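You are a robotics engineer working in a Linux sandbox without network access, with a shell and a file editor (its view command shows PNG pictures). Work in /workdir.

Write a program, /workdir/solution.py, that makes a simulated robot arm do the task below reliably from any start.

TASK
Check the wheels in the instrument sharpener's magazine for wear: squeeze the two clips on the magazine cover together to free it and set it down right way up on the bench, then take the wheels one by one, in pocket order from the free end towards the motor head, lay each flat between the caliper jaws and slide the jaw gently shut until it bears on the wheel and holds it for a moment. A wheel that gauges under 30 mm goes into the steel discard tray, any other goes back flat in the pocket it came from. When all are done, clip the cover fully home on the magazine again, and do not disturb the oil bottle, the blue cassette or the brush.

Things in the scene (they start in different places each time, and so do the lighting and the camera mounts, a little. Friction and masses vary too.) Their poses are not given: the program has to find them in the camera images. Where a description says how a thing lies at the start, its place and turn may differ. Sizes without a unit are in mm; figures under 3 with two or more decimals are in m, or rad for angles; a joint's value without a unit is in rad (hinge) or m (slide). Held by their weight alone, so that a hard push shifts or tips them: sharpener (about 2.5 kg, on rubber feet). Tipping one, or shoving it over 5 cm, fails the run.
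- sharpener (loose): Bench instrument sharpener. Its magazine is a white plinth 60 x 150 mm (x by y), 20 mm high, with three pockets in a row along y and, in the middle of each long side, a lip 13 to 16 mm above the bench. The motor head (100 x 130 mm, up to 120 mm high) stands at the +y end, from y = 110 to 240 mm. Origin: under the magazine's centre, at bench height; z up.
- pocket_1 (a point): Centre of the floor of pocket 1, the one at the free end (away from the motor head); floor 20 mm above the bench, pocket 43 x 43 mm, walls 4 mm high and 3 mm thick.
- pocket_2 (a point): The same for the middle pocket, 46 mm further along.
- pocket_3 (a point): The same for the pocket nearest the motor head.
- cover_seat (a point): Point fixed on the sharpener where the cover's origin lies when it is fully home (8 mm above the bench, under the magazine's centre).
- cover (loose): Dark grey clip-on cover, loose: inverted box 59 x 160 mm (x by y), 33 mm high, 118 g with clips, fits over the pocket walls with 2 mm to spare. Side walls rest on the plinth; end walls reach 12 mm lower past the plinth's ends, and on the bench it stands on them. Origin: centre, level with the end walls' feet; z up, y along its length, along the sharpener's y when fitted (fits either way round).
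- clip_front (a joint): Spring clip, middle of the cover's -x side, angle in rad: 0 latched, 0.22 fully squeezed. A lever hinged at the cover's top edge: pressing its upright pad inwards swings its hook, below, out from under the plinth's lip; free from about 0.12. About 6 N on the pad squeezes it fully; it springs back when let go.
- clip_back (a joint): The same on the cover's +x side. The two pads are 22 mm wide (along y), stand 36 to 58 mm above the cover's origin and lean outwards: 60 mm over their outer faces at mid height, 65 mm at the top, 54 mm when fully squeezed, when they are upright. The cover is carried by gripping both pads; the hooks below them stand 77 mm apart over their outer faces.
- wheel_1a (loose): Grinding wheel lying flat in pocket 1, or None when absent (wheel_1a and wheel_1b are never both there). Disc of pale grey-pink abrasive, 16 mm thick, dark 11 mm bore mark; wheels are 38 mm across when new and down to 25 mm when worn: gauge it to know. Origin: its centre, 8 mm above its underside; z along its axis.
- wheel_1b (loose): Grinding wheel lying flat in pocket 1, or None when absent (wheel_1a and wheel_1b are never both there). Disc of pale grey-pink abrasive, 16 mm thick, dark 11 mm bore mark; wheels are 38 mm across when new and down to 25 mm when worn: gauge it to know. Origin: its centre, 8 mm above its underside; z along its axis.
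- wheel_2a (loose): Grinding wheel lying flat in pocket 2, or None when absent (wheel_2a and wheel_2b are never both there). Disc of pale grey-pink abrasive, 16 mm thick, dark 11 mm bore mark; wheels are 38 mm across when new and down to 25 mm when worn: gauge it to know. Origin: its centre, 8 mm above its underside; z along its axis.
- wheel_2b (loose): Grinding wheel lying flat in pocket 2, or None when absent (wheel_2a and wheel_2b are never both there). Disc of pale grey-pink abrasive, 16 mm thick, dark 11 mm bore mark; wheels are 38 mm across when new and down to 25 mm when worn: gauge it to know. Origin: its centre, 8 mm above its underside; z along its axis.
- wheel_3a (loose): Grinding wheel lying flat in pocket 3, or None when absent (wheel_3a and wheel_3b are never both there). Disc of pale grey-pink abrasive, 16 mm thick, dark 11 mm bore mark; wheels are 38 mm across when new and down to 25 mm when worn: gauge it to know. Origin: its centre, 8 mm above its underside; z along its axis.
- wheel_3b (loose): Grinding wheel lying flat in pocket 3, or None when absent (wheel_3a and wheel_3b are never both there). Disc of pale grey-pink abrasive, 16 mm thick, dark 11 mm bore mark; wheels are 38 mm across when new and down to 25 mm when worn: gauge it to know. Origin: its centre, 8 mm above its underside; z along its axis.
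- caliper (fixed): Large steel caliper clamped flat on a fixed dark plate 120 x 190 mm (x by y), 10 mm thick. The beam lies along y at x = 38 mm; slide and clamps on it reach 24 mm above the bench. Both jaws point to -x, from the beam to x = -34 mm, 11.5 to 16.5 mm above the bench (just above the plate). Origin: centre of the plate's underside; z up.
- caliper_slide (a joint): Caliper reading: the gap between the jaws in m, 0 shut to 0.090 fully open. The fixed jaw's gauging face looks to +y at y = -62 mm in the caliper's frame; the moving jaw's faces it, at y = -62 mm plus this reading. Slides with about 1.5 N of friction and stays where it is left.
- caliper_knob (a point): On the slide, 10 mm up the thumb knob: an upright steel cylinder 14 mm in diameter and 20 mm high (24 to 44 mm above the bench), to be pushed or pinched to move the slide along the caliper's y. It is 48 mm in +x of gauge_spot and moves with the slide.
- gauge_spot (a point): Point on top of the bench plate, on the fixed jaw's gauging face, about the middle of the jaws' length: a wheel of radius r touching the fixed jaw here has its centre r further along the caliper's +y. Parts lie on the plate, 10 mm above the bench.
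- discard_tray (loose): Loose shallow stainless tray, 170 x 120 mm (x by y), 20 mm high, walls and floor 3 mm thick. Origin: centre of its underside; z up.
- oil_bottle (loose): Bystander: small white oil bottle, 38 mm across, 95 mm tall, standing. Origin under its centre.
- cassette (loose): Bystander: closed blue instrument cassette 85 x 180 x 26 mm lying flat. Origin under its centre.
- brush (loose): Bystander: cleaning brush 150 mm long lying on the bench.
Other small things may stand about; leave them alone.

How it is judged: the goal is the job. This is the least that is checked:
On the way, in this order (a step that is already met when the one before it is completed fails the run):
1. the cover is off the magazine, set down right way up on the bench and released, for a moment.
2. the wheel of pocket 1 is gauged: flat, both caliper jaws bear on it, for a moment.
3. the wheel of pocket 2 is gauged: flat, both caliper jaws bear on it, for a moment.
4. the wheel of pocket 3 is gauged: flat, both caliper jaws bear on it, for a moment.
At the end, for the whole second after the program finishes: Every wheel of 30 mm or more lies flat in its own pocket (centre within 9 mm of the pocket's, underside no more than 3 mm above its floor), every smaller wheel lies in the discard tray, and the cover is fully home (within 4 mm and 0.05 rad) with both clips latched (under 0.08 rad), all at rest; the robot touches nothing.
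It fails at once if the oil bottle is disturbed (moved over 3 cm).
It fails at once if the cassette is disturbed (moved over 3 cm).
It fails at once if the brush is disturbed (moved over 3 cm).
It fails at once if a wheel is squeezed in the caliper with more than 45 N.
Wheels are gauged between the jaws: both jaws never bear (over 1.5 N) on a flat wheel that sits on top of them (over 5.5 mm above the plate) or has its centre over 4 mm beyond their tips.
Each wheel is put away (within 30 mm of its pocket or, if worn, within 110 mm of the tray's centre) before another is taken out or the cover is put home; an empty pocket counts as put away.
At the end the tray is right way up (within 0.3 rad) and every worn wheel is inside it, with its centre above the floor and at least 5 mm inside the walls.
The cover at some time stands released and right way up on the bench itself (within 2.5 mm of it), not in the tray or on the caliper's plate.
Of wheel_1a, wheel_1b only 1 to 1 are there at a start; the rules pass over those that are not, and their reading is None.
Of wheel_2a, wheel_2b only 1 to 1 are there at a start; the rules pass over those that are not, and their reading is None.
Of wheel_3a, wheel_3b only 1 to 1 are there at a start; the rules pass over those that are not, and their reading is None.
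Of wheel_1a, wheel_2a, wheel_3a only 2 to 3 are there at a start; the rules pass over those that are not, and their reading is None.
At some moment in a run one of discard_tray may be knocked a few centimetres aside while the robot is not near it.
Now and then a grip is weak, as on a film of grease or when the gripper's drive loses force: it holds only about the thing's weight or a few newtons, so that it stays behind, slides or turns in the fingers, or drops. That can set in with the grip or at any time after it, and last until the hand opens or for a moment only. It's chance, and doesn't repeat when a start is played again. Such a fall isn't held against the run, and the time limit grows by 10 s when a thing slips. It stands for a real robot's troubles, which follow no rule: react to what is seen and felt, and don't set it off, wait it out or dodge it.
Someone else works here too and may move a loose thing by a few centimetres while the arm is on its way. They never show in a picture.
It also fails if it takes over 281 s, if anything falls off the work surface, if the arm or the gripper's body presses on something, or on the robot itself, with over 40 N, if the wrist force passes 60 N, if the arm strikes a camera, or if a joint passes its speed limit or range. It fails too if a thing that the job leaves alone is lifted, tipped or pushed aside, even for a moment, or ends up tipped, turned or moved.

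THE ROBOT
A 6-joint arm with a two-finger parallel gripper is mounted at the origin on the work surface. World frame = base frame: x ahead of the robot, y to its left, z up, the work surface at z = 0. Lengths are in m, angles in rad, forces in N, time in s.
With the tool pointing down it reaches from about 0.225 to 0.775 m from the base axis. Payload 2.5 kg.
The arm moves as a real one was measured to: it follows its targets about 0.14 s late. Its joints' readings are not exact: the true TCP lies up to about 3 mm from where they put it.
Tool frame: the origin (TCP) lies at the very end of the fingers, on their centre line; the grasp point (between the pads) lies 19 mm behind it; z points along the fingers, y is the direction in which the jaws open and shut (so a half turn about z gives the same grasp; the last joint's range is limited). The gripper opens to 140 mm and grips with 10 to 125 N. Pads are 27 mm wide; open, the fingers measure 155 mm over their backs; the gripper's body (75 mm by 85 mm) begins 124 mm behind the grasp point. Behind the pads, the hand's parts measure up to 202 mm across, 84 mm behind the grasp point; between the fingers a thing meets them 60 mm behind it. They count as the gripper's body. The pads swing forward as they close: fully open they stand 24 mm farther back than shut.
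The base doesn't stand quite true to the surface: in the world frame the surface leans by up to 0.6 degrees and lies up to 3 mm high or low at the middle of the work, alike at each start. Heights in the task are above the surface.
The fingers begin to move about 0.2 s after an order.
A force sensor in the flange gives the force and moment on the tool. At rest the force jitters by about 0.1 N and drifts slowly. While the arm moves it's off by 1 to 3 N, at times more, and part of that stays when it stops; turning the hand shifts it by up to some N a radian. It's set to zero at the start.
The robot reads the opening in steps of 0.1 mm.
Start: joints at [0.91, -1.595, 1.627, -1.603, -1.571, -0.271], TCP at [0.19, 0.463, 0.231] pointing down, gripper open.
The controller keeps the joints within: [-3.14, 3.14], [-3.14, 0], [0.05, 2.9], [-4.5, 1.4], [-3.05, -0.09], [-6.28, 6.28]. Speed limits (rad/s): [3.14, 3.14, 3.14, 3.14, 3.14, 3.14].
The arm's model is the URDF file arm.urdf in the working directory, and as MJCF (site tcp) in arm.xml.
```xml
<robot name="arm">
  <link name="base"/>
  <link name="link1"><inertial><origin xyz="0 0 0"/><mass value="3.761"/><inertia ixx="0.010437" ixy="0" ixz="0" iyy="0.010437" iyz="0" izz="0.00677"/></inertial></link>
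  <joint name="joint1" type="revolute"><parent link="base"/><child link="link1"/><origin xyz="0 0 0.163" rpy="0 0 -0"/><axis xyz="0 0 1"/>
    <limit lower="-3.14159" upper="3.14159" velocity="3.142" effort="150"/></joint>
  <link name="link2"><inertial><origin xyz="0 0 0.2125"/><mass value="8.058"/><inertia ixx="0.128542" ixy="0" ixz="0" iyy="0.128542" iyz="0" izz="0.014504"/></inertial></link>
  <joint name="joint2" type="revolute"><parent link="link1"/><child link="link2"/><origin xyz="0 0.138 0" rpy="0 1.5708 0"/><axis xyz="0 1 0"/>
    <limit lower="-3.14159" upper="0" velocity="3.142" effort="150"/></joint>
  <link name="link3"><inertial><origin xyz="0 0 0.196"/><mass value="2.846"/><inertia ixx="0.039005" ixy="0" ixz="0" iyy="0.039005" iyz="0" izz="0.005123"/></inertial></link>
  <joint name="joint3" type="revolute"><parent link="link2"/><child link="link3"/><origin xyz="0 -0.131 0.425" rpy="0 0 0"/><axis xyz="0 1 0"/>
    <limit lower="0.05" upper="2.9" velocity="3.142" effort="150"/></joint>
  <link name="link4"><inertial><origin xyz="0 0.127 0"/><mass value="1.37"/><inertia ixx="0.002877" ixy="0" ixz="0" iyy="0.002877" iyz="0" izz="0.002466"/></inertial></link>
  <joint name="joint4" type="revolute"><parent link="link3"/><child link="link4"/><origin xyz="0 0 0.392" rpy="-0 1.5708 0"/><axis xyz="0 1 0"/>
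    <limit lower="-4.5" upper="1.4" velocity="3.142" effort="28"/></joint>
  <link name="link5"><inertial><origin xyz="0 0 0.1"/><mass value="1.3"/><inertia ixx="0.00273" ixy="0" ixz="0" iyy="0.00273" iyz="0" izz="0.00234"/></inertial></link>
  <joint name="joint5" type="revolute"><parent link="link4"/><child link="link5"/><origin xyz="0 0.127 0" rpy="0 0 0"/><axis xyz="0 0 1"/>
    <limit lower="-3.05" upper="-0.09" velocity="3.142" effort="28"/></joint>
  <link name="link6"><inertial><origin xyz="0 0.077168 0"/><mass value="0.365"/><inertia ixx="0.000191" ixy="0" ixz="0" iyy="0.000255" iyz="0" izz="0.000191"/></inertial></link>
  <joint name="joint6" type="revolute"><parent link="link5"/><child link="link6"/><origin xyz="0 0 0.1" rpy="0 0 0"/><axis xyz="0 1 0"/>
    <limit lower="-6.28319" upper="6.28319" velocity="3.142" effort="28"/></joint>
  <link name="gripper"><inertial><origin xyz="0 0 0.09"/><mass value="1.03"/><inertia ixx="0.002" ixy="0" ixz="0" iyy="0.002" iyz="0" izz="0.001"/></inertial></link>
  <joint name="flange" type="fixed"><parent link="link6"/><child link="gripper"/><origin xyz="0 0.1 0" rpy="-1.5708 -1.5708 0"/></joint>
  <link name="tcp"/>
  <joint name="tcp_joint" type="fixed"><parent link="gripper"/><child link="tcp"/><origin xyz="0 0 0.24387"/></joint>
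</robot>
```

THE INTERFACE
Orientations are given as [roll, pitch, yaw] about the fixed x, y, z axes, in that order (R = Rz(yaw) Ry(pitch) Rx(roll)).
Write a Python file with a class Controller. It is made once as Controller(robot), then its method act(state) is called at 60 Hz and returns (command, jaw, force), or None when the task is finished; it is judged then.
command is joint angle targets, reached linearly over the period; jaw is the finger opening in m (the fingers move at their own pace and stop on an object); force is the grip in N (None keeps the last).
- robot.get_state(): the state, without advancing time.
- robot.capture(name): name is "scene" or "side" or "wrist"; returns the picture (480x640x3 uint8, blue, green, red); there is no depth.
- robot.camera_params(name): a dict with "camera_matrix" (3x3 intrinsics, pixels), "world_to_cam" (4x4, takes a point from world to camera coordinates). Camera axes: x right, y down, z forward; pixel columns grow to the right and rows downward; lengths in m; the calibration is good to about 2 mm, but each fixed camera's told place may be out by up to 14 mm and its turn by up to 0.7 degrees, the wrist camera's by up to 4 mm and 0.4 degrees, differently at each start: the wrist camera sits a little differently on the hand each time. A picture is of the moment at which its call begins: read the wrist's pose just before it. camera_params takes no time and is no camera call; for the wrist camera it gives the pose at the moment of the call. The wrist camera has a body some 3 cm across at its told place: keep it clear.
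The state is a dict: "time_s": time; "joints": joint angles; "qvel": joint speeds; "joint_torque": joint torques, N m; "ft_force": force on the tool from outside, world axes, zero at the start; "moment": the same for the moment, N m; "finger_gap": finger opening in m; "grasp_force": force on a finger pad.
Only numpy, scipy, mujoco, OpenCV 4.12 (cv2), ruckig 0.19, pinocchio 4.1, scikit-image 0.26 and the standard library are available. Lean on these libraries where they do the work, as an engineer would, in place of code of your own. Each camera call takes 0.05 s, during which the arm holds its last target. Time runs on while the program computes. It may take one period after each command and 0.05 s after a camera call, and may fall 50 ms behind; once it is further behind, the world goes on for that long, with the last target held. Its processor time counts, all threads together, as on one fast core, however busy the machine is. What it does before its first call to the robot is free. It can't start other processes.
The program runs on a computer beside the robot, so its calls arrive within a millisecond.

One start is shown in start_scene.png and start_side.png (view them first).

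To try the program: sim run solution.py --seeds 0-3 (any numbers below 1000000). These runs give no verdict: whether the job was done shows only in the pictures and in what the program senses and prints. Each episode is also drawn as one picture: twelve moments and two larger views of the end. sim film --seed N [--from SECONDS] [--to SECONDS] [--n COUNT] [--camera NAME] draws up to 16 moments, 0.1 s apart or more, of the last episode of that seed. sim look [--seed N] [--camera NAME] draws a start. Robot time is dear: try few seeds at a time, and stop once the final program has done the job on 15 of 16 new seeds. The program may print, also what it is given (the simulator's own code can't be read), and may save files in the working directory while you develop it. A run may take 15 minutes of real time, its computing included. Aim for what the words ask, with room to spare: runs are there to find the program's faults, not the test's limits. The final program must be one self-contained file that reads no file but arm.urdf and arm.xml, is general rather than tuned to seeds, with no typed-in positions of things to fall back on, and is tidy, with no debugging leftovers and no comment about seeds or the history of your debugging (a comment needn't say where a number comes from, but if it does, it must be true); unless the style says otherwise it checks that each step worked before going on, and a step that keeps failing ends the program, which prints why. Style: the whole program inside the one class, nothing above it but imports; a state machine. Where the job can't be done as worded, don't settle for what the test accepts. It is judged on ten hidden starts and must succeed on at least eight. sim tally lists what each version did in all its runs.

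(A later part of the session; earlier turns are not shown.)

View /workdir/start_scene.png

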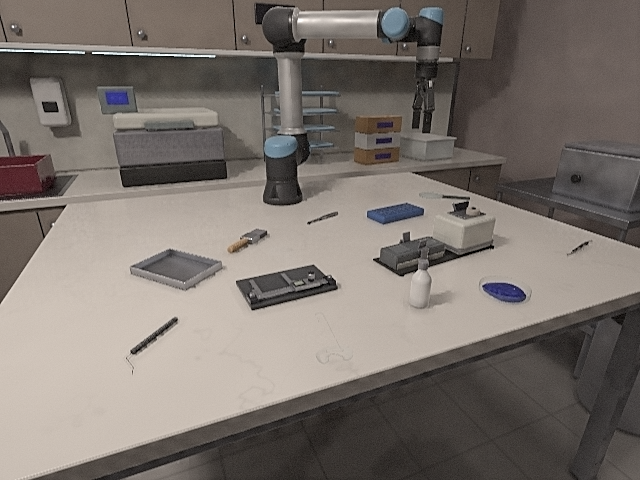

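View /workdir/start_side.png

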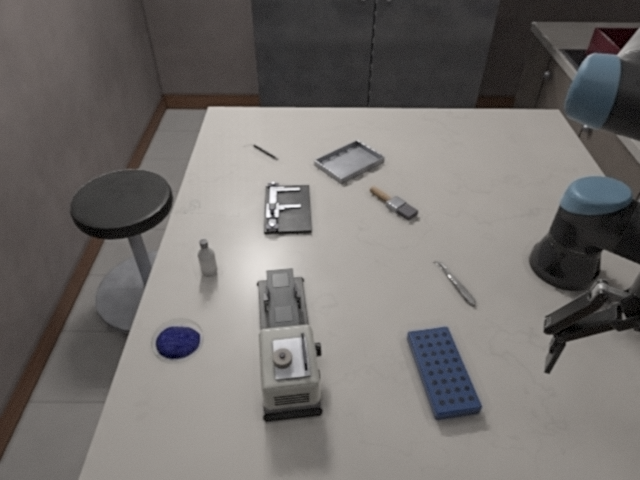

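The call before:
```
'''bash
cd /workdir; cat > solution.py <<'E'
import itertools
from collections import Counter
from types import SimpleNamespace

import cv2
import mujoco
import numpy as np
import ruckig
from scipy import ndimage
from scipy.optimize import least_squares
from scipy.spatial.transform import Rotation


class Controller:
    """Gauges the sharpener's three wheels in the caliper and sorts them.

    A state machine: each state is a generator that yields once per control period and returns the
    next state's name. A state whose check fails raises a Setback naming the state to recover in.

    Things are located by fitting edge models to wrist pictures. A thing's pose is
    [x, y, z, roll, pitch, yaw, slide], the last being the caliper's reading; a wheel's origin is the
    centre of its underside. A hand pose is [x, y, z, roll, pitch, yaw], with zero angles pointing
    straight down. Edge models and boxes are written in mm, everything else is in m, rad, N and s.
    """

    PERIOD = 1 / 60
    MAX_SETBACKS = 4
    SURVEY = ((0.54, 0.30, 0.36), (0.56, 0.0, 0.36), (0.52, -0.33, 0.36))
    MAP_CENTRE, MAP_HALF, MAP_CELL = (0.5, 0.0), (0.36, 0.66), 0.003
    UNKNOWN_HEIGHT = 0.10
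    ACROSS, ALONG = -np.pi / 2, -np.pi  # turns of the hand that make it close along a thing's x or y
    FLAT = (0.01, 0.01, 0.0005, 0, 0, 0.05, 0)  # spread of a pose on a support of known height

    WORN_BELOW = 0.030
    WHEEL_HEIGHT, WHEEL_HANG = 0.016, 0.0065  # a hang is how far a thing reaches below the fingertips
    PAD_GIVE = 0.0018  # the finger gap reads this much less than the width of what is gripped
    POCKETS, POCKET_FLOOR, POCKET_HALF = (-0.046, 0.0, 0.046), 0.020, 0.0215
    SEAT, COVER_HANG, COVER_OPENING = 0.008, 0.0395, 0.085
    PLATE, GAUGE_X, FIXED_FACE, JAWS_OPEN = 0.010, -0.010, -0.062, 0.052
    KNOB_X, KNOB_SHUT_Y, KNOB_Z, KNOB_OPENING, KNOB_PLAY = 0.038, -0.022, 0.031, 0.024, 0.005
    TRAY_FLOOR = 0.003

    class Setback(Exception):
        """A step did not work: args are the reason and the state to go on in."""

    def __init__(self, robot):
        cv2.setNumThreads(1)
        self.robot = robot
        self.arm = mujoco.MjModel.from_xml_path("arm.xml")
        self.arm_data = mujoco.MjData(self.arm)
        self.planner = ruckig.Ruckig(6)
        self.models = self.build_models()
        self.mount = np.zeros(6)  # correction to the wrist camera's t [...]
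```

        self.cover = fit.pose
        self.check(self.cover_is_home(0.003), "the cover is not fully home", "grip_cover")
        self.check(springs > 1.4, "a clip has not latched", "grip_cover")
        yield from self.move(self.raised(self.target, 0.08))
        yield from self.settle()
        return "done"

    def find_cover(self):
        """Look for a cover that has been dropped or moved; it may lie askew on something."""
        model = self.models["cover"]
        views = yield from self.stereo(self.cover)
        guesses = [guess for height in (0, 0.014, 0.028) for guess in self.search(
            model, views, self.cover, 0.13, self.on_bench(self.cover, 0)[2] + height,
            self.sharpener[5] + np.arange(-np.pi / 2, np.pi / 2, 0.05))]
        fits = [self.fit(model, views, guess, (0.01, 0.01, 0.01, 0.2, 0.1, 0.05, 0), (12, 8, 4, 2)) for guess in guesses]
        fits = [fit for fit in fits if fit.quality > 0.45 and np.abs(fit.pose[3:5]).max() < 0.5]
        self.check(fits, "no upright cover in sight", "find_cover")
        self.cover = max(fits, key=lambda fit: fit.quality).pose
        return "grip_cover"

    # ---------------------------------------------------------------- states: the wheels

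    def next_job(self):
        waiting = [i for i in range(len(self.POCKETS)) if i not in self.put_away]
        if not waiting:
            self.wheel = None
            return "check_magazine"
        self.index, self.diameter = waiting[0], None
        self.wheel = self.pocket(self.index)
        return "grip_wheel"

    def grip_wheel(self):
        """Take the current wheel by its rim, wherever it lies."""
        opening = 0.050 if self.diameter is None else self.diameter + 0.010
        grasp = self.plan_wheel_grasp(opening)
        hover = np.r_[grasp[:2], self.wheel[2] + self.WHEEL_HEIGHT + 0.010, grasp[3:]]
        yield from self.travel(hover, jaw=opening)
        seen = self.wheel_near(self.look(), self.wheel, 0.014)
        self.check(seen is not None, f"wheel {self.index + 1} is not where it was", "find_wheel")
        self.wheel = seen
        grasp = self.plan_wheel_grasp(opening, grasp[5])
        self.check(grasp[2] - seen[2] < self.WHEEL_HEIGHT - 0.003, "no room for the fingers", "find_wheel")
        yield from self.move(np.r_[grasp[:2], hover[2] - 0.006, grasp[3:]])
        yield from self.settle()
        blocked = yield from self.touch(grasp, 0.02, 7)
        self.check(not blocked or self.tcp[2] - seen[2] < self.WHEEL_HEIGHT - 0.005,
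                   "the fingers met something beside the wheel", "find_wheel")
        if blocked:
            yield from self.move(self.raised(self.target, 0.0015))

        self.jaw, self.grip = 0.012, 20.0
        yield from self.wait(0.55)
        width = self.state["finger_gap"] + self.PAD_GIVE
        if not (0.022 < width < 0.041 and self.state["grasp_force"] > 0.5):
            yield from self.release(opening)
            raise self.Setback("the fingers did not close on the wheel", "grip_wheel")
        self.load, self.hang, self.diameter = "wheel", self.target[2] - seen[2], width
        if self.index not in self.readings:
            return "lay_wheel"
        return "discard_wheel" if self.is_worn(self.index) else "return_wheel"

    def lay_wheel(self):
        """Lay the wheel between the open jaws, clear of both."""
        y = self.FIXED_FACE + max(self.diameter / 2, 0.0135) + 0.006
        yield from self.set_wheel_down(self.shifted(self.caliper, (self.GAUGE_X, y, self.PLATE)))
        return "gauge"

    def gauge(self):
        """Push the slide shut on the wheel, hold it there, read the caliper and open it again."""
        view = yield from self.straddle_knob("gauge")
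        self.check(self.wheel_between_jaws(view, 0.0005), "the wheel is not between the jaws", "grip_wheel")
        bears = self.diameter - self.KNOB_PLAY
        if not (yield from self.touch(self.knob(bears + 0.003), 0.015, 7)):
            yield from self.touch(self.knob(bears - 0.006), 0.004, 7)
        pushes = []
        for _ in range(round(0.8 / self.PERIOD)):
            pushes.append(2 * self.state["grasp_force"])
            yield
        view = self.look()
        held = min(pushes) > 4 and self.read_caliper(view) and self.wheel_between_jaws(view, -0.0015)
        reading = self.caliper[6]
        yield from self.open_jaws("gauge")
        self.check(held and abs(reading - self.diameter) < 0.003, "the jaws did not bear on the wheel", "gauge")
        self.readings[self.index] = reading
        print(f"wheel {self.index + 1} gauges {reading * 1000:.1f} mm: {'worn' if self.is_worn(self.index) else 'good'}")
        return "grip_wheel"

    def return_wheel(self):
        """Put a good wheel back flat in its pocket."""
        yield from self.travel(self.over(self.pocket(self.index), (0, 0, self.hang + 0.026), self.ACROSS))
        fit = self.track(self.models["magazine"], self.look(), self.sharpener)
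        if fit.quality > 0.7 and np.linalg.norm(fit.pose[:2] - self.sharpener[:2]) > 0.002:
            self.sharpener = fit.pose
        early = yield from self.set_wheel_down(self.pocket(self.index))
        yield from self.travel(self.raised(self.target, 0.02))
        seen = self.wheel_near(self.look(), self.wheel, 0.014)
        self.check(seen is not None, "the wheel is not in its pocket", "find_wheel")
        self.wheel = seen
        self.check(early < 0.0028 and self.in_pocket(seen, self.index), "the wheel may not lie flat", "grip_wheel")
        self.put_away.add(self.index)
        return self.next_job()

    def discard_wheel(self):
        """Lay a worn wheel in the tray, beside any that are there."""
        others = yield from self.inspect_tray("discard_wheel")
        spots = [self.shifted(self.tray, (x, 0, self.TRAY_FLOOR)) for x in (0, -0.044, 0.044, -0.022, 0.022)]
        spot = max(spots, key=lambda s: min([0.04] + [np.linalg.norm(s[:2] - other[:2]) for other in others]))
        spot = self.on_bench(spot, self.sharpener[5], self.TRAY_FLOOR)
        yield from self.set_wheel_down(spot)
        return "check_tray"

    def check_tray(self):
        wheels = yield from self.inspect_tray("check_tray", jaw=0.11)
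        self.check(len(wheels) > self.discarded(), "the wheel is not in the tray", "find_wheel")
        self.put_away.add(self.index)
        return self.next_job()

    def check_magazine(self):
        """Before the cover goes on, fix the magazine's place and see that the good wheels are in it."""
        yield from self.travel(self.over(self.sharpener, (0, 0.03, 0.075), self.ACROSS), jaw=self.COVER_OPENING)
        view = self.look()
        fit = self.track(self.models["magazine"], view, self.sharpener)
        self.check(fit.quality > 0.6, "cannot make out the magazine", "check_magazine")
        self.sharpener = fit.pose
        for index in self.readings:
            seen = self.wheel_near(view, self.pocket(index), 0.014)
            if not self.is_worn(index) and (seen is None or not self.in_pocket(seen, index)):
                self.put_away.remove(index)
                raise self.Setback(f"wheel {index + 1} is out of place", self.next_job())
        return "grip_cover"

    def find_wheel(self):
        """Look for a wheel that has been dropped or moved: nearby first, then over the whole bench."""
        last = self.wheel
        for goal in [self.viewpoint(last, 0)] + [np.r_[point, 0, 0, 0] for point in self.SURVEY]:
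            yield from self.travel(goal, jaw=0.14)
            view = self.look()
            self.refresh(view)
            strays = self.stray_wheels(view)
            if strays:
                break
        self.check(strays, f"wheel {self.index + 1} is nowhere to be seen lying flat", "find_wheel")
        guess = min(strays, key=lambda pose: np.linalg.norm(pose[:2] - last[:2]))
        self.check(0.25 < np.linalg.norm(guess[:2]) < 0.77, "the wheel is out of reach", "find_wheel")
        views = yield from self.stereo(guess)
        seen = self.wheel_near(views[0], guess, 0.014)
        self.check(seen is not None, "lost sight of the wheel", "find_wheel")
        fit = self.fit(self.models["bore"], views, seen, (0.01, 0.01, 0.02, 0, 0, 0, 0), (12, 6, 3, 2))
        self.check(fit.quality > 0.6, "cannot place the wheel", "find_wheel")
        self.wheel = fit.pose
        return "grip_wheel"

    # ---------------------------------------------------------------- shared steps

    def straddle_knob(self, state):
        """Bring the fingers down on either side of the knob; returns the view from there."""
        yield from self.travel(self.raised(self.knob(self.caliper[6]), 0.019), jaw=self.KNOB_OPENING)
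        view = self.look()
        self.check(self.read_caliper(view), "cannot read the caliper", state)
        blocked = yield from self.touch(self.knob(self.caliper[6]), 0.022, 7)
        self.check(not blocked, "the fingers met something beside the knob", state)
        return view

    def open_jaws(self, state):
        yield from self.touch(self.knob(self.JAWS_OPEN + self.KNOB_PLAY), 0.04, 10)
        yield from self.move(self.knob(self.JAWS_OPEN + self.KNOB_PLAY - 0.003))
        yield from self.settle()
        opened = self.read_caliper(self.look()) and self.caliper[6] > self.JAWS_OPEN - 0.003
        self.check(opened, "the caliper did not open", state)

    def set_wheel_down(self, spot):
        """Lower the wheel until it is felt to land, and let go; returns how far above the spot that was."""
        goal = self.over(spot, (0, 0, self.hang), self.ACROSS)
        yield from self.travel(self.raised(goal, 0.011))
        yield from self.touch(self.raised(goal, -0.004), 0.01)
        early = self.tcp[2] - goal[2]
        self.wheel = spot
        yield from self.release(self.diameter + 0.008)
        return early

    def release(self, opening):
        self.load, self.lost_at, self.hang, self.jaw = None, None, 0.0, opening
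        yield from self.wait(0.45)

    def inspect_tray(self, state, jaw=None):
        """Locate the tray afresh; returns the wheels in it."""
        for _ in range(2):
            centre = self.on_bench(self.tray, self.sharpener[5])
            yield from self.travel(self.over(centre, (0, 0.06, 0.11), self.ACROSS), jaw=jaw)
            view = self.look()
            fit = self.track(self.models["tray"], view, self.tray, span=0.08)
            self.check(fit.quality > 0.35, "cannot make out the tray", state)
            self.tray = fit.pose
            if np.linalg.norm(self.tray[:2] - centre[:2]) < 0.025:
                break
        wheels = self.wheels(view, self.tray, 0.10, self.tray[2] + self.TRAY_FLOOR)
        return [wheel for wheel in wheels if self.in_tray(wheel)]

    def stereo(self, pose):
        views = []
        for side in (-0.045, 0.045):
            yield from self.travel(self.viewpoint(pose, side), jaw=0.14)
            views.append(self.look())
        return views

    # ---------------------------------------------------------------- what is where

    def is_worn(self, index):
        return self.readings[index] < self.WORN_BELOW

    def discarded(self):
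        return sum(self.is_worn(index) for index in self.put_away)

    def clips_squeezed(self):
        return 0.049 < self.state["finger_gap"] < 0.0565 and self.state["grasp_force"] > 1

    def pocket(self, index):
        return self.shifted(self.sharpener, (0, self.POCKETS[index], self.POCKET_FLOOR))

    def knob(self, reading):
        return self.over(self.caliper, (self.KNOB_X, self.KNOB_SHUT_Y + reading, self.KNOB_Z), self.ALONG)

    def in_pocket(self, wheel, index):
        play = min(self.POCKET_HALF - self.readings[index] / 2 + 0.001, 0.006)
        return np.abs(self.local(self.pocket(index), wheel[:3])[:2]).max() < play

    def in_tray(self, wheel):
        return np.all(np.abs(self.local(self.tray, wheel[:3])[:2]) < (0.076, 0.051))

    def cover_is_home(self, tolerance):
        ends = self.local(self.sharpener, self.place(self.cover, [(0, -0.08, 0), (0, 0.08, 0)]))
        return np.abs(ends - [(0, -0.08, self.SEAT), (0, 0.08, self.SEAT)]).max() < tolerance

    def on_bench(self, point, yaw, height=0.0):
        """A pose above the given point, parallel to the bench, whose plane is that of the fixed caliper."""
        frame = self.matrix(self.caliper)
        z = frame[2, 3] - (point[:2] - frame[:2, 3]) @ frame[:2, 2] / frame[2, 2]
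        return np.r_[point[:2], z + height, self.over(self.caliper, (0, 0, 0), yaw - self.caliper[5])[3:], 0]

    def viewpoint(self, pose, side):
        """A hand pose from which the camera sees the surroundings of a thing."""
        bearing = np.arctan2(pose[1], pose[0])
        reach = np.clip(np.linalg.norm(pose[:2]) - 0.05, 0.27, 0.70)
        return self.over(np.r_[0, 0, 0, 0, 0, bearing], (reach, side, 0.15), 0)

    def boxes(self, with_wheel=True):
        """The known things as (pose, (x0, x1, y0, y1, top)) in mm."""
        s = self.caliper[6] * 1000
        things = [(self.caliper, box) for box in (
            (-60, 60, -95, 95, 10), (-34, 47, -80, -62, 16.5), (29, 47, -95, 95, 16.5), (23, 53, -95, -80, 28),
            (23, 53, 80, 95, 28), (-34, 29, s - 62, s - 45, 16.5), (23, 53, s - 64, s - 7, 27),
            (31, 45, s - 29, s - 15, 44))]
        things += [(self.sharpener, box) for box in (
            (-53, 53, -85, 245, 8), (-34, 34, -75, 75, 24), (-60, 52, 108, 240, 120))]
        things += [(self.tray, box) for box in (
            (-85, 85, -60, 60, 3), (-85, 85, -60, -55, 20), (-85, 85, 55, 60, 20), (-85, -80, -60, 60, 20),
            (80, 85, -60, 60, 20))]
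        if self.load != "cover":
            things += [(self.cover, (-30, 30, -80, 80, 33)), (self.cover, (-39, 39, -16, 16, 58))]
        wheels = [self.pocket(i) for i in range(len(self.POCKETS)) if i != self.index or self.wheel is None]
        if with_wheel and self.wheel is not None and self.load != "wheel":
            wheels.append(self.wheel)
        return things + [(wheel, (-19, 19, -19, 19, 16)) for wheel in wheels]

    def inside(self, pose, box, xy, margin=0.0):
        turned = (xy[..., 0] - pose[0] + 1j * (xy[..., 1] - pose[1])) * np.exp(-1j * pose[5])
        x0, x1, y0, y1 = np.array(box[:4]) / 1000 + margin * np.array([-1, 1, -1, 1])
        return (x0 < turned.real) & (turned.real < x1) & (y0 < turned.imag) & (turned.imag < y1)

    def relief(self, xy, with_wheel=True):
        """Height of the highest known thing at each point."""
        top = np.full(xy.shape[:-1], self.on_bench(xy.reshape(-1, 2).mean(axis=0), 0)[2])
        for pose, box in self.boxes(with_wheel):
            top = np.where(self.inside(pose, box, xy), np.maximum(top, pose[2] + box[4] / 1000), top)
        return top

    def cluttered(self, xy):
        cells = (xy - self.MAP_CENTRE + self.MAP_HALF) / self.MAP_CELL
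        return ndimage.map_coordinates(self.clutter, np.moveaxis(cells, -1, 0), order=0, cval=True)

    def map_bench(self, views):
        """Mark where the bench shows edges or was not seen; away from the known things that is clutter."""
        grid = self.grid(self.MAP_CENTRE, self.MAP_HALF, self.MAP_CELL)
        self.edges, nearest = np.ones(grid.shape[:2], bool), np.full(grid.shape[:2], np.inf)
        for view in views:
            shade = cv2.GaussianBlur(np.log(view.image.astype(np.float32) + 20), (0, 0), 1.0)
            slope = cv2.dilate(np.hypot(*np.gradient(shade, axis=(0, 1))).max(axis=2), np.ones((3, 3)))
            slope, clear = self.rectify(view, slope, grid, 0.0)
            distance = np.where(clear, np.linalg.norm(grid - view.camera[:2, 3], axis=2), np.inf)
            self.edges = np.where(distance < nearest, slope > 0.022, self.edges)
            nearest = np.minimum(nearest, distance)
        self.edges = ndimage.binary_opening(self.edges, np.ones((2, 2)))
        self.clutter = self.edges.copy()
        for pose, box in self.boxes():
            self.clutter &= ~self.inside(pose, box, grid, 0.04 if pose is self.sharpener else 0.02)

    def free_spot(self):
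        """A place for the cover with room around it, near the magazine and little turned from it."""
        grid = self.grid(self.MAP_CENTRE, self.MAP_HALF, self.MAP_CELL)
        taken = self.edges.copy()
        for pose, box in self.boxes():
            taken |= self.inside(pose, box, grid)
        room = (ndimage.distance_transform_edt(~taken) * self.MAP_CELL).astype(np.float32)
        reach = np.linalg.norm(grid, axis=2)
        distance = np.linalg.norm(grid - self.sharpener[:2], axis=2)
        options = []
        for turn in np.radians([0, -15, 15, -30, 30, -50, 50, -70, 70, 90]):
            yaw = self.sharpener[5] + turn
            outline = self.inside(np.r_[0, 0, 0, 0, 0, yaw], (-46, 46, -80, 80), self.grid((0, 0), 0.096, self.MAP_CELL))
            margin = cv2.erode(room, outline.astype(np.uint8))
            merit = np.minimum(margin, 0.03) - 0.06 * distance - 0.005 * abs(turn)
            merit[(margin < 0.012) | (reach < 0.33) | (reach > 0.70)] = -np.inf
            cell = np.unravel_index(merit.argmax(), merit.shape)
            spot = self.on_bench(grid[cell], yaw)
            xy, heights = self.hand_points([self.over(spot, (0, 0, 0), self.ACROSS)], self.COVER_OPENING, 0.005)
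            if np.isfinite(merit[cell]) and np.max(self.relief(xy) - heights) < spot[2] + self.hang + 0.005:
                options.append((merit[cell], spot))
        return max(options, key=lambda option: option[0])[1] if options else None

    def hand_points(self, poses, opening, margin, inner=0.0):
        """Points under the fingers, their links and the load at each hand pose, with their heights over the TCP."""
        parts = [(0.0135, inner, opening / 2 + 0.008, 0.0), (0.02, 0.0, opening / 2 + 0.045, 0.06)]
        if self.load:
            parts.append((0.08, 0.0, 0.046, -self.hang) if self.load == "cover" else (0.02, 0.0, 0.02, -self.hang))
        points = np.array([(x, side * y, z) for half, near, far, z in parts for side in (-1, 1)
                           for x in np.linspace(-half - margin, half + margin, int((half + margin) / 0.0025) + 2)
                           for y in np.linspace(near, far + margin, int((far + margin - near) / 0.005) + 2)])
        return np.array([self.place(pose, points)[:, :2] for pose in poses]), points[:, 2]

    def plan_wheel_grasp(self, opening, yaw=None):
        """The hand pose that reaches deepest down the wheel's rim without touching its surroundings."""
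        yaws = [yaw] if yaw is not None else self.wheel[5] + self.ACROSS + np.radians(np.arange(-90, 90, 15))
        options = []
        for yaw in yaws:
            grasp = self.over(self.wheel, (0, 0, self.WHEEL_HANG), yaw - self.wheel[5])
            xy, heights = self.hand_points([grasp], opening, 0.0015, inner=(self.diameter or 0.025) / 2)
            grasp[2] = max(grasp[2], np.max(self.relief(xy, with_wheel=False) - heights) + 0.002)
            crowding = self.cluttered(xy)[0] @ np.where(heights > 0, 0.1, 1.0) / len(heights)
            options.append((grasp[2] + 0.05 * crowding + 0.004 * abs(yaw - self.wheel[5] - self.ACROSS), grasp))
        return min(options, key=lambda option: option[0])[1]

    # ---------------------------------------------------------------- looking for particular things

    def read_caliper(self, view):
        """Update the caliper's reading from a picture; returns whether that worked."""
        frame = self.fit(self.models["frame"], [view], self.caliper, (0.002, 0.002, 0.001, 0, 0, 0.005, 0), (4, 2))
        fits = [self.fit(self.models["slide"], [view], np.r_[frame.pose[:6], reading], (0,) * 6 + (0.004,), (5, 2))
                for reading in np.arange(0.002, 0.091, 0.005)]
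        best = max(fits, key=lambda fit: fit.quality)
        good = frame.quality > 0.6 and best.quality > 0.6
        if good:
            self.caliper[6] = best.pose[6]
        return good

    def wheel_between_jaws(self, view, clearance):
        seen = self.wheel_near(view, self.wheel, 0.02)
        if seen is None:
            return False
        self.wheel = seen
        x, y, _ = self.local(self.caliper, seen[:3]) - (self.GAUGE_X, self.FIXED_FACE, 0)
        return abs(x) < 0.009 and min(y, self.caliper[6] - y) > self.diameter / 2 + clearance

    def cover_in_hand(self, view):
        """Fit the cover where the fingers hold it; it can only slide and turn in the plane of the pads."""
        guess = np.r_[self.over(self.hand_pose(self.state["joints"]), (0, 0, -self.hang), -self.ACROSS), 0]
        guesses = [self.shifted(guess, (0, 0, -drop)) + [0, 0, 0, tip, 0, 0, 0]
                   for drop, tip in ((0, 0), (0.008, 0), (0.004, -0.15), (0.004, 0.15))]
        return self.best_fit(self.models["held"], [view], guesses, (0.002, 0.002, 0.003, 0.05, 0, 0.003, 0), 0.8)

    def refresh(self, view):
        """Take note if the sharpener or the tray, where in sight, has been moved."""
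        for name, model in (("sharpener", "magazine"), ("tray", "tray")):
            fit = self.track(self.models[model], view, getattr(self, name))
            if fit.quality > 0.65 and np.linalg.norm(fit.pose[:2] - getattr(self, name)[:2]) > 0.003:
                setattr(self, name, fit.pose)

    def wheels(self, view, centre, half, z, count=6):
        """Wheels lying flat at about height z, known by the dark bore in a paler face."""
        found = []
        for guess in self.search(self.models["bore"], [view], centre, half, z, [0], cell=0.0012, count=count):
            fit = self.fit(self.models["bore"], [view], guess, (0.003, 0.003, 0, 0, 0, 0, 0), (3, 2))
            bore, face = (self.colour(view, fit.pose, radius).mean() for radius in (2.5, 9))
            if fit.quality > 0.65 and bore < 0.8 * face:
                found.append(fit.pose)
        return found

    def wheel_near(self, view, pose, radius):
        found = self.wheels(view, pose, radius, pose[2], count=1)
        return np.r_[found[0][:3], pose[3:]] if found else None

    def colour(self, view, pose, radius):
        ring = self.place(pose, self.circle(radius, 17, 0, 16)[:, :3])
        return np.median(self.sample(view.image, self.project(view, ring)[None])[0], axis=0) + 1

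    def stray_wheels(self, view):
        """Wheels in a picture that are not accounted for: not in other pockets, the tray or on the motor head."""
        bench = np.median(view.image[view.clear > 0], axis=0)
        spindle = self.project(view, self.place(self.sharpener, (0.012, 0.185, 0.105)))
        pockets = [self.pocket(i) for i in range(len(self.POCKETS))
                   if i != self.index and not (i in self.put_away and self.is_worn(i))]
        strays = []
        for pose in self.wheels(view, view.camera[:2, 3], 0.8 * view.camera[2, 3], self.caliper[2] + 0.008, count=60):
            face = self.colour(view, pose, 9) / bench
            if 0.02 < np.log(face[2] / face[0]) < 0.16 and np.linalg.norm(self.project(view, pose[:3]) - spindle) > 40:
                support = self.relief(pose[None, :2], with_wheel=False)[0]
                pose = self.wheel_near(view, np.r_[pose[:2], min(support, pose[2] + 0.012), self.sharpener[3:]], 0.012)
                if pose is not None and all(np.linalg.norm(pose[:2] - pocket[:2]) > 0.014 for pocket in pockets):
                    strays.append(pose)
        outside = [pose for pose in strays if not self.in_tray(pose)]
        return strays if len(strays) - len(outside) > self.discarded() else outside

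    # ---------------------------------------------------------------- edge models
    # A row is one edge point: x, y, z, the z of the face's foot (the outline when that face is in view),
    # the outward normal (2), the sign of the brightness step along it (0: either), and 1 if on the slide.

    @staticmethod
    def line(start, end, z, step_sign, foot=None, slides=False, spacing=4):
        start, along = np.array(start, float), np.subtract(end, start)
        length = np.linalg.norm(along)
        count = max(2, round(length / spacing))
        return np.array([[*(start + along * (i + 0.5) / count) / 1000, z / 1000, (z if foot is None else foot) / 1000,
                          along[1] / length, -along[0] / length, step_sign, slides] for i in range(count)])

    @classmethod
    def rectangle(cls, x0, x1, y0, y1, z, step_sign, **options):
        corners = [(x0, y0), (x1, y0), (x1, y1), (x0, y1), (x0, y0)]
        return np.vstack([cls.line(a, b, z, step_sign, **options) for a, b in itertools.pairwise(corners)])

    @staticmethod
    def circle(radius, z, step_sign, count):
        angles = np.linspace(0, 2 * np.pi, count, endpoint=False)
        return np.array([[radius * c / 1000, radius * s / 1000, z / 1000, z / 1000, c, s, step_sign, 0]
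                         for c, s in zip(np.cos(angles), np.sin(angles))])

    def build_models(self):
        line, rectangle = self.line, self.rectangle
        plate = rectangle(-60, 60, -95, 95, 10, 1, foot=0, spacing=6)
        plate = plate[(np.abs(plate[:, 0] - self.KNOB_X) > 0.02) | (plate[:, 5] == 0)]
        frame = np.vstack([plate] + [line(a, b, 16.5, -1) for a, b in (
            ((-32, -72), (6, -72)), ((20, -62), (-32, -62)), ((-34, -64), (-34, -70)),
            ((47, -78), (47, -66)), ((47, 52), (47, 76)), ((29, 76), (29, 52)))])
        slide = np.vstack([line(a, b, 16.5, -1, slides=True, spacing=2) for a, b in (
            ((-32, -62), (20, -62)), ((6, -52), (-32, -52)), ((-34, -54), (-34, -60)))])
        lid = rectangle(-29.5, 29.5, -80, 80, 33, 0)
        lid = lid[np.abs(lid[:, 1]) > 0.02]
        cover = np.vstack([lid, rectangle(-18, 18, 26, 66, 33.5, 0, spacing=6), rectangle(-18, 18, -66, -26, 33.5, 0, spacing=6)])
        base = np.vstack([line(a, b, 5.5, 1, foot=2, spacing=5) for a, b in (
            ((50, -68), (50, 100)), ((-50, 100), (-50, -68)), ((-46, -85), (46, -85)))])
        plinth = rectangle(-30, 30, -75, 75, 20, -1, foot=6)
        seated = lid + np.array([0, 0, self.SEAT, self.SEAT, 0, 0, 0, 0])
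        return {
            "frame": frame, "slide": slide, "cover": cover, "held": cover[cover[:, 5] > -0.5], "base": base,
            "magazine": np.vstack([base, plinth[np.abs(plinth[:, 1]) > 0.016]]),
            "sharpener": np.vstack([base, seated, rectangle(-34, 26, 146, 226, 88, 0, spacing=8)]),
            "tray": np.vstack([rectangle(-85, 85, -60, 60, 20, 1, foot=0, spacing=6),
                               rectangle(-82, 82, -57, 57, 20, 0, spacing=12)]),
            "bore": self.circle(5.3, 17, 1, 20),
        }

    # ---------------------------------------------------------------- fitting models to pictures

    def look(self):
        state, params = self.robot.get_state(), self.robot.camera_params("wrist")
        return self.make_view(self.robot.capture("wrist"), params, state)

    def make_view(self, image, params, state):
        """A picture with its camera, its levelled brightness and a mask of what the fingers leave clear."""
        view = SimpleNamespace(image=image, lens=params["camera_matrix"], camera=np.linalg.inv(params["world_to_cam"]))
        grey = cv2.cvtColor(image, cv2.COLOR_BGR2GRAY).astype(np.float32)
        view.grey = cv2.GaussianBlur(grey, (0, 0), 0.7) * float(160 / np.percentile(grey, 75))
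        view.clear = np.zeros(grey.shape, np.uint8)
        view.clear[3:-3, 3:-3] = 1
        hand, y = self.hand_pose(state["joints"]), state["finger_gap"] / 2
        tip = 0.1 - np.sqrt(0.1 ** 2 - (y - 0.005) ** 2)
        pad = [(y, tip), (y + 0.008, tip), (y + 0.011, tip + 0.066), (y, tip + 0.066)]
        links = [(y + 0.002, tip + 0.064), (y + 0.036, tip + 0.07), (0.07, 0.15), (0.006, 0.15), (y - 0.001, tip + 0.075)]
        for side, (outline, half) in itertools.product((-1, 1), ((pad, 0.0135), (links, 0.018))):
            corners = self.place(hand, [(x, side * a, b) for a, b in outline for x in (-half, half)])
            hull = cv2.convexHull(self.project(view, corners).round().astype(np.int32))
            cv2.fillConvexPoly(view.clear, hull, 0)
            cv2.polylines(view.clear, [hull], True, 0, 7)
        return view

    def project(self, view, points, mount=None):
        camera = view.camera @ self.matrix(self.mount if mount is None else mount)
        rays = (points - camera[:3, 3]) @ camera[:3, :3] @ view.lens.T
        return rays[..., :2] / rays[..., 2:]

    @staticmethod
    def sample(picture, pixels, mode=cv2.INTER_LINEAR):
        return cv2.remap(picture, pixels.astype(np.float32), None, mode)

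    @staticmethod
    def grid(centre, half, cell):
        counts = np.round(np.broadcast_to(half, 2) / cell)
        return np.stack(np.meshgrid(*(c + cell * np.arange(-n, n + 1) for c, n in zip(centre, counts)), indexing="ij"), -1)

    def rectify(self, view, picture, grid, z):
        """A picture and its mask resampled on a level grid."""
        pixels = self.project(view, np.dstack([grid, np.full(grid.shape[:2], z)]))
        return self.sample(picture, pixels), self.sample(view.clear, pixels, cv2.INTER_NEAREST)

    def slopes(self, views, grid, z):
        """Direction of the brightness slope on a level grid, of length near 1 at any distinct edge."""
        total, seen = 0, 0
        for view in views:
            grey, clear = self.rectify(view, view.grey, grid, z)
            slope = np.array(np.gradient(cv2.GaussianBlur(np.log(grey + 20), (0, 0), 0.8)))
            clear = cv2.erode(clear, np.ones((3, 3)))
            total, seen = total + clear * slope / (np.linalg.norm(slope, axis=0) + 0.03), seen + clear
        return (total / np.maximum(seen, 1)).astype(np.float32)

    def search(self, model, views, centre, half, z, yaws, cell=0.003, count=4, avoid=()):
        """The level poses in a window at which the pictures' edges line up best with the model's."""
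        xy = (model[:, 0] + 1j * model[:, 1]) / cell
        border = int(np.abs(xy).max()) + 2
        grid = self.grid(centre, np.add(half, border * cell), cell)
        slopes = {level: self.slopes(views, grid, z + level) for level in np.unique(model[:, 2])}
        grid = grid[border:-border, border:-border]
        best, best_yaw, responses = np.zeros(grid.shape[:2], np.float32), np.zeros(grid.shape[:2]), {}
        for yaw in yaws:
            score = np.zeros_like(best)
            sectors = np.round((np.arctan2(model[:, 5], model[:, 4]) + yaw) * 12 / np.pi) % 24
            for point, key in zip(xy * np.exp(1j * yaw), zip(model[:, 2], sectors, model[:, 6])):
                if key not in responses:
                    (gx, gy), sign = slopes[key[0]], float(key[2])
                    c, s = float(np.cos(key[1] * np.pi / 12)), float(np.sin(key[1] * np.pi / 12))
                    along = (c * gx + s * gy) * sign if sign else np.abs(c * gx + s * gy)
                    responses[key] = np.maximum(along - np.abs(c * gy - s * gx), 0)
                i, j = border + round(point.real), border + round(point.imag)
                score += responses[key][i:i + best.shape[0], j:j + best.shape[1]]
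            best_yaw[score > best] = yaw
            best = np.maximum(best, score)
        for pose in avoid:
            best[np.linalg.norm(grid - pose[:2], axis=2) < 0.10] = 0
        found = []
        for _ in range(count):
            i, j = np.unravel_index(best.argmax(), best.shape)
            found.append(np.array([*grid[i, j], z, 0, 0, best_yaw[i, j], 0]))
            cv2.circle(best, (int(j), int(i)), round(0.012 / cell), -1, -1)
        return found

    def match_edges(self, model, view, pose, mount, reach):
        """For each visible model point, the best edge within reach (pixels) along its normal."""
        points = model[:, :3] + np.outer(model[:, 7], (0, pose[6], 0))
        facing = np.sum((self.local(pose, view.camera[:3, 3])[:2] - points[:, :2]) * model[:, 4:6], axis=1) > 0
        points[facing, 2] = model[facing, 3]
        outward = np.c_[model[:, 4:6], np.zeros(len(model))]
        pixels, ahead, aside = (self.project(view, self.place(pose, points + 0.001 * shift), mount)
                                for shift in (0, outward, np.cross(outward, (0, 0, 1))))
        tangent = (aside - pixels) / np.linalg.norm(aside - pixels, axis=1, keepdims=True)
        normal = tangent[:, ::-1] * (1, -1)
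        normal *= np.sign(np.sum(normal * (ahead - pixels), axis=1, keepdims=True))
        steps = np.arange(-reach - 1, reach + 1.01, 0.5)
        rays = pixels[:, None] + steps[:, None] * normal[:, None]
        visible = self.sample(view.clear, rays[:, np.abs(steps) <= 3], cv2.INTER_NEAREST).all(axis=1)
        clear = self.sample(view.clear, rays[:, 2:-2], cv2.INTER_NEAREST) > 0
        profile = np.mean([self.sample(view.grey, rays + k * tangent[:, None]) for k in (-1.5, 0, 1.5)], axis=0)
        slope, steps = profile[:, 2:] - profile[:, :-2], steps[2:-2]
        slope = np.where(model[:, 6:7] == 0, np.abs(slope), slope * model[:, 6:7])
        before, here, after = slope[:, :-2], slope[:, 1:-1], slope[:, 2:]
        peaks = clear & (here >= before) & (here > after) & (here > 2.0)
        merit = peaks * np.sqrt(np.abs(here)) * np.exp(-0.5 * (steps / reach) ** 2)
        best = np.arange(len(model)), merit.argmax(axis=1)
        bend = np.minimum(before[best] - 2 * here[best] + after[best], -1e-6)
        pixels = pixels + normal * (steps[best[1]] + 0.25 * (before[best] - after[best]) / bend)[:, None]
        hit = visible & (merit[best] > 0)
        return SimpleNamespace(view=view, hit=hit, visible=visible, normal=normal[hit], pixels=pixels[hit],
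                               points=points[hit] - np.outer(model[hit, 7], (0, pose[6], 0)))

    def fit(self, model, views, guess, spread=FLAT, reaches=(6, 3, 2), with_mount=False):
        """Refine a pose whose components may stray by about spread, and perhaps the camera's mount too.

        The quality is the share of visible model points that lie on an edge, in the worse of the model's x and y.
        """
        start = np.r_[guess, self.mount]
        spread = np.r_[spread, np.repeat((0.003, 0.005), 3) * with_mount]
        free = np.eye(len(start))[spread > 0] * spread

        def misses(change):
            pose, mount = np.split(start + change @ free, [7])
            return np.concatenate([np.sum(m.normal * (self.project(m.view, self.place(
                pose, m.points + np.outer(model[m.hit, 7], (0, pose[6], 0))), mount) - m.pixels), axis=1) for m in matches])

        def cost(change):
            scale, miss = reach / 4, misses(change)
            return np.r_[np.sign(miss) * np.sqrt(np.log1p((miss / scale) ** 2)) * scale / 0.6, change]

        change = np.zeros(len(free))
        for reach in reaches:
            matches = [self.match_edges(model, view, *np.split(start + change @ free, [7]), reach) for view in views]
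            change = least_squares(cost, change, max_nfev=10, xtol=1e-3, ftol=1e-3).x
        faces_x = np.tile(np.abs(model[:, 4]) > np.abs(model[:, 5]), len(views))
        visible, good = np.concatenate([m.visible for m in matches]), np.concatenate([m.hit for m in matches])
        good[good] = np.abs(misses(change)) < 1.0
        quality = min(good[part].sum() / max(visible[part].sum(), 0.4 * part.sum() / len(views))
                      for part in (faces_x, ~faces_x))
        pose, mount = np.split(start + change @ free, [7])
        return SimpleNamespace(pose=pose, mount=mount, quality=quality)

    def best_fit(self, model, views, guesses, spread, enough=np.inf):
        fits = []
        for guess in guesses:
            fits.append(self.fit(model, views, guess, spread))
            if fits[-1].quality > enough:
                break
        return max(fits, key=lambda fit: fit.quality)

    def track(self, model, view, pose, spread=FLAT, span=0.06):
        """Fit a thing where it was last seen and, if that is not convincing, look around for it."""
        fit = self.fit(model, [view], pose, spread)
        if fit.quality > 0.8:
            return fit
        guesses = self.search(model, [view], pose, span, pose[2], pose[5] + np.arange(-0.6, 0.61, 0.04), cell=0.002)
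        other = self.best_fit(model, [view], [np.r_[g[:3], pose[3:5], g[5:]] for g in guesses], spread)
        return other if other.quality > fit.quality + 0.03 else fit

    # ---------------------------------------------------------------- poses

    @staticmethod
    def matrix(pose):
        frame = np.eye(4)
        frame[:3, :3], frame[:3, 3] = Rotation.from_euler("xyz", pose[3:6]).as_matrix(), pose[:3]
        return frame

    @staticmethod
    def vector(frame):
        """A frame as a hand pose, its yaw in the range that keeps the last joint away from its limits."""
        roll, pitch, yaw = Rotation.from_matrix(frame[:3, :3]).as_euler("xyz")
        return np.r_[frame[:3, 3], roll, pitch, (yaw + 1.5 * np.pi) % (2 * np.pi) - 1.5 * np.pi]

    def place(self, pose, points):
        frame = self.matrix(pose)
        return np.asarray(points) @ frame[:3, :3].T + frame[:3, 3]

    def local(self, pose, points):
        frame = self.matrix(pose)
        return (points - frame[:3, 3]) @ frame[:3, :3]

    def shifted(self, pose, point):
        return np.r_[self.place(pose, point), pose[3:6], 0]

    def over(self, pose, point, turn):
        """The hand pose at a point of a thing, turned about the thing's z."""
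        return self.vector(self.matrix(pose) @ self.matrix(np.r_[point, 0, 0, turn]))

    def raised(self, pose, height):
        return self.shifted(pose, (0, 0, height))[:6]

    def carrying(self, held, wanted):
        """The hand pose that brings a held thing from its present pose to the wanted one."""
        return self.vector(self.matrix(wanted) @ np.linalg.inv(self.matrix(held)) @ self.matrix(self.target))

    # ---------------------------------------------------------------- moving

    def hand_frame(self, joints):
        self.arm_data.qpos[:] = joints
        mujoco.mj_kinematics(self.arm, self.arm_data)
        site, frame = self.arm_data.site("tcp"), np.eye(4)
        frame[:3, :3], frame[:3, 3] = site.xmat.reshape(3, 3) * (1, -1, -1), site.xpos
        return frame

    def hand_pose(self, joints):
        return self.vector(self.hand_frame(joints))

    def solve_joints(self):
        wanted, jacobian = self.matrix(self.target), np.zeros((6, 6))
        for _ in range(2):
            frame = self.hand_frame(self.joints)
            mujoco.mj_comPos(self.arm, self.arm_data)
            mujoco.mj_jacSite(self.arm, self.arm_data, jacobian[:3], jacobian[3:], self.arm.site("tcp").id)
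            error = np.r_[wanted[:3, 3] - frame[:3, 3], Rotation.from_matrix(wanted[:3, :3] @ frame[:3, :3].T).as_rotvec()]
            self.joints = self.joints + np.linalg.solve(jacobian, error)

    def sense(self, state):
        """Take in the robot's state, and note where the hand was if the fingers have closed through their load."""
        self.state = state
        self.tcp = self.hand_frame(state["joints"])[:3, 3]
        if self.load and self.lost_at is None and state["finger_gap"] < self.jaw + 0.003:
            self.lost_at = self.tcp

    def check_load(self):
        if self.lost_at is not None:
            load, pose = self.load, getattr(self, self.load)
            setattr(self, load, np.r_[self.lost_at[:2], pose[2:]])
            self.load, self.lost_at, self.hang = None, None, 0.0
            raise self.Setback(f"the {load} slipped out of the fingers", f"find_{load}")

    def wait(self, seconds):
        for _ in range(round(seconds / self.PERIOD)):
            yield

    def settle(self):
        yield from self.wait(0.2)
        for _ in range(round(0.3 / self.PERIOD)):
            if np.abs(self.state["qvel"]).max() < 0.003:
                break
            yield
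        self.check_load()

    def move(self, goal, speed=0.35, stop=None):
        """Move the target in a straight line; returns whether stop() cut that short."""
        plan, path = ruckig.InputParameter(6), ruckig.Trajectory(6)
        plan.current_position, plan.target_position = list(self.target), list(goal)
        plan.max_velocity = [speed] * 3 + [0.6, 0.6, 1.7]
        plan.max_acceleration = [1.0] * 3 + [2.0, 2.0, 5.0]
        plan.max_jerk = [8.0] * 3 + [15.0, 15.0, 35.0]
        plan.synchronization = ruckig.Synchronization.Phase
        self.planner.calculate(plan, path)
        for step in range(1, int(path.duration / self.PERIOD) + 2):
            self.target = np.array(path.at_time(min(step * self.PERIOD, path.duration))[0])
            yield
            if stop and stop():
                return True
        return False

    def travel(self, goal, jaw=None):
        """Go to a hand pose, crossing no higher than is needed to clear what lies on the way."""
        jaw = self.jaw if jaw is None else jaw
        way = goal - self.target
        count = 2 + int(np.linalg.norm(way[:2]) / 0.015 + abs(way[5]) / 0.15)
        xy, heights = self.hand_points(np.linspace(self.target, goal, count), max(jaw, self.state["finger_gap"]), 0.008)
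        level = np.max(np.maximum(self.relief(xy), self.UNKNOWN_HEIGHT * self.cluttered(xy)) - heights) + 0.010
        if np.linalg.norm(way[:2]) < 0.003 and abs(way[5]) < 0.03 and jaw == self.jaw:
            level = min(goal[2], self.target[2])
        if self.target[2] < level - 0.002:
            yield from self.move(np.r_[self.target[:2], level, self.target[3:]])
        self.jaw = jaw
        if goal[2] < level - 0.002:
            yield from self.move(np.r_[goal[:2], level, goal[3:]])
            self.check_load()
        yield from self.move(goal)
        yield from self.settle()

    def touch(self, goal, speed, force=5.0):
        """Move slowly from rest until something resists; returns whether it did, still pressing on it.

        The wrist sensor errs while moving, so a contact counts only if it then keeps the arm from its target.
        """
        direction = (goal - self.target)[:3] / np.linalg.norm((goal - self.target)[:3])
        press = force / 9000

        def resisted():
            pads = 0 if self.load else 2 * self.state["grasp_force"]
            return max((rest - self.state["ft_force"]) @ direction, pads) > force

        while (goal - self.target)[:3] @ direction > 1e-5:
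            rest = np.array(self.state["ft_force"])
            stopped = yield from self.move(goal, speed, resisted)
            if not stopped:
                yield from self.settle()
                if not resisted():
                    return False
            self.target[:3] += direction * (press - (self.target[:3] - self.tcp) @ direction)
            yield from self.wait(0.35)
            if (self.target[:3] - self.tcp) @ direction > press / 2:
                return True
        return False
E
cat > dev/wrap.py <<'E'


_Base = Controller
import os as _os, pickle as _pk, time as _time
class Controller(_Base):
    FAULTS = None
    def __init__(self, robot):
        self.pics=[]; self.log=[]; self.name=''; self.wall=0; self.t0=_time.time()
        np.set_printoptions(precision=4,suppress=True,linewidth=170)
        super().__init__(robot)
        for n in 'survey calibrate open_caliper grip_cover park_cover fit_cover check_cover find_cover grip_wheel lay_wheel gauge return_wheel discard_wheel check_tray check_magazine find_wheel topple_wheel'.split():
            if hasattr(self,n): setattr(self,n,self.traced(n,getattr(self,n)))
    def traced(self,n,f):
        def g():
            self.name=n; self.say('>>',n,self.index)
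            return (yield from f())
        return g
    def say(self,*a): self.log.append(('say','%.1f '%self.state['time_s']+' '.join(str(x) for x in a)))
    def make_view(self,image,params,state):
        import copy
        self.pics.append(dict(im=image,params=params,st=state,tag=self.name,cam='wrist',mem={k:copy.deepcopy(getattr(self,k)) for k in 'mount caliper sharpener cover tray wheel index diameter readings put_away load hang target jaw'.split()}))
        self.say('  pic',len(self.pics)-1)
        return super().make_view(image,params,state)
    def look(self):
        t=_time.time(); v=super().look(); self.wall+=_time.time()-t; return v
    def fit(self,model,views,guess,*a,**k):
        r=super().fit(model,views,guess,*a,**k)
        n=[k for k,m in self.models.items() if m is model]; n=n[0] if n else '?'
        if (n!='slide' or r.quality>.6) and (n!='bore' or r.quality>.6): self.say('    fit',n,'%.2f'%r.quality,r.pose,'d',(r.pose-guess)[:3]*1000, r.mount if k.get('with_mount') else '')
        return r
    def touch(self,goal,speed,force=5.):
        r=yield from super().touch(goal,speed,force); self.say('  touch',r,'left %.2f'%(1000*np.linalg.norm(goal[:3]-self.tcp)),self.tcp,'gf %.1f'%self.state['grasp_force']); return r
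    def release(self,o):
        self.say('  release gap %.1f gf %.2f'%(self.state['finger_gap']*1000,self.state['grasp_force'])); yield from super().release(o)
    def check(self,good,reason,state):
        if not good: self.say('!!',reason)
        super().check(good,reason,state)
    def dump(self):
        k=0
        while True:
            try: _os.close(_os.open(f'data/r{k}.pkl',_os.O_CREAT|_os.O_EXCL)); break
            except FileExistsError: k+=1
        _pk.dump(dict(pics=self.pics,log=[l for l in self.log if l[0]!='say'],edges=self.edges,clutter=self.clutter),open(f'data/r{k}.pkl','wb'))
        open(f'data/r{k}.txt','w').write('\n'.join(l[1] for l in self.log if l[0]=='say')+'\n')
        print('saved',k,'pics',len(self.pics),'wall in looks %.0f total %.0f'%(self.wall,_time.time()-self.t0))
    def act(self,st):
        try: r=super().act(st)
        except Exception:
            import traceback; traceback.print_exc(file=__import__('sys').stdout); r=None
        self.log.append((self.name,st,self.tcp,self.target.copy(),self.jaw))
        if r is not None and st['time_s']>278 : print('TIME'); r=None
        if r is None: self.dump()
        elif self.FAULTS: r=self.FAULTS(r)
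        return r
E
cat solution.py dev/wrap.py > dev/run.py; time sim run dev/run.py --seeds 0
```

```text
seed 0: ran (163.18 s, 5.37 s of it while the program computed)
  peaks (forces smoothed over 0.04 s; joint_speed as a share of its limit): {'wrist_N': 14.62, 'joint_speed': 0.59}; upsets: ['discard_tray knocked at 48.3 s']
  printed:
    wheel 1 gauges 26.0 mm: worn
    71.7 s, lay_wheel: the wheel slipped out of the fingers
    wheel 2 gauges 34.1 mm: good
    111.2 s, lay_wheel: the wheel slipped out of the fingers
    wheel 3 gauges 38.1 mm: good
    161.2 s: job done
    saved 0 pics 47 wall in looks 23 total 351
seed 0 drawn, picture: /workdir/pics/film_8_0.png
1 run

real	6m3.755s
user	0m0.051s
sys	0m0.033s
```

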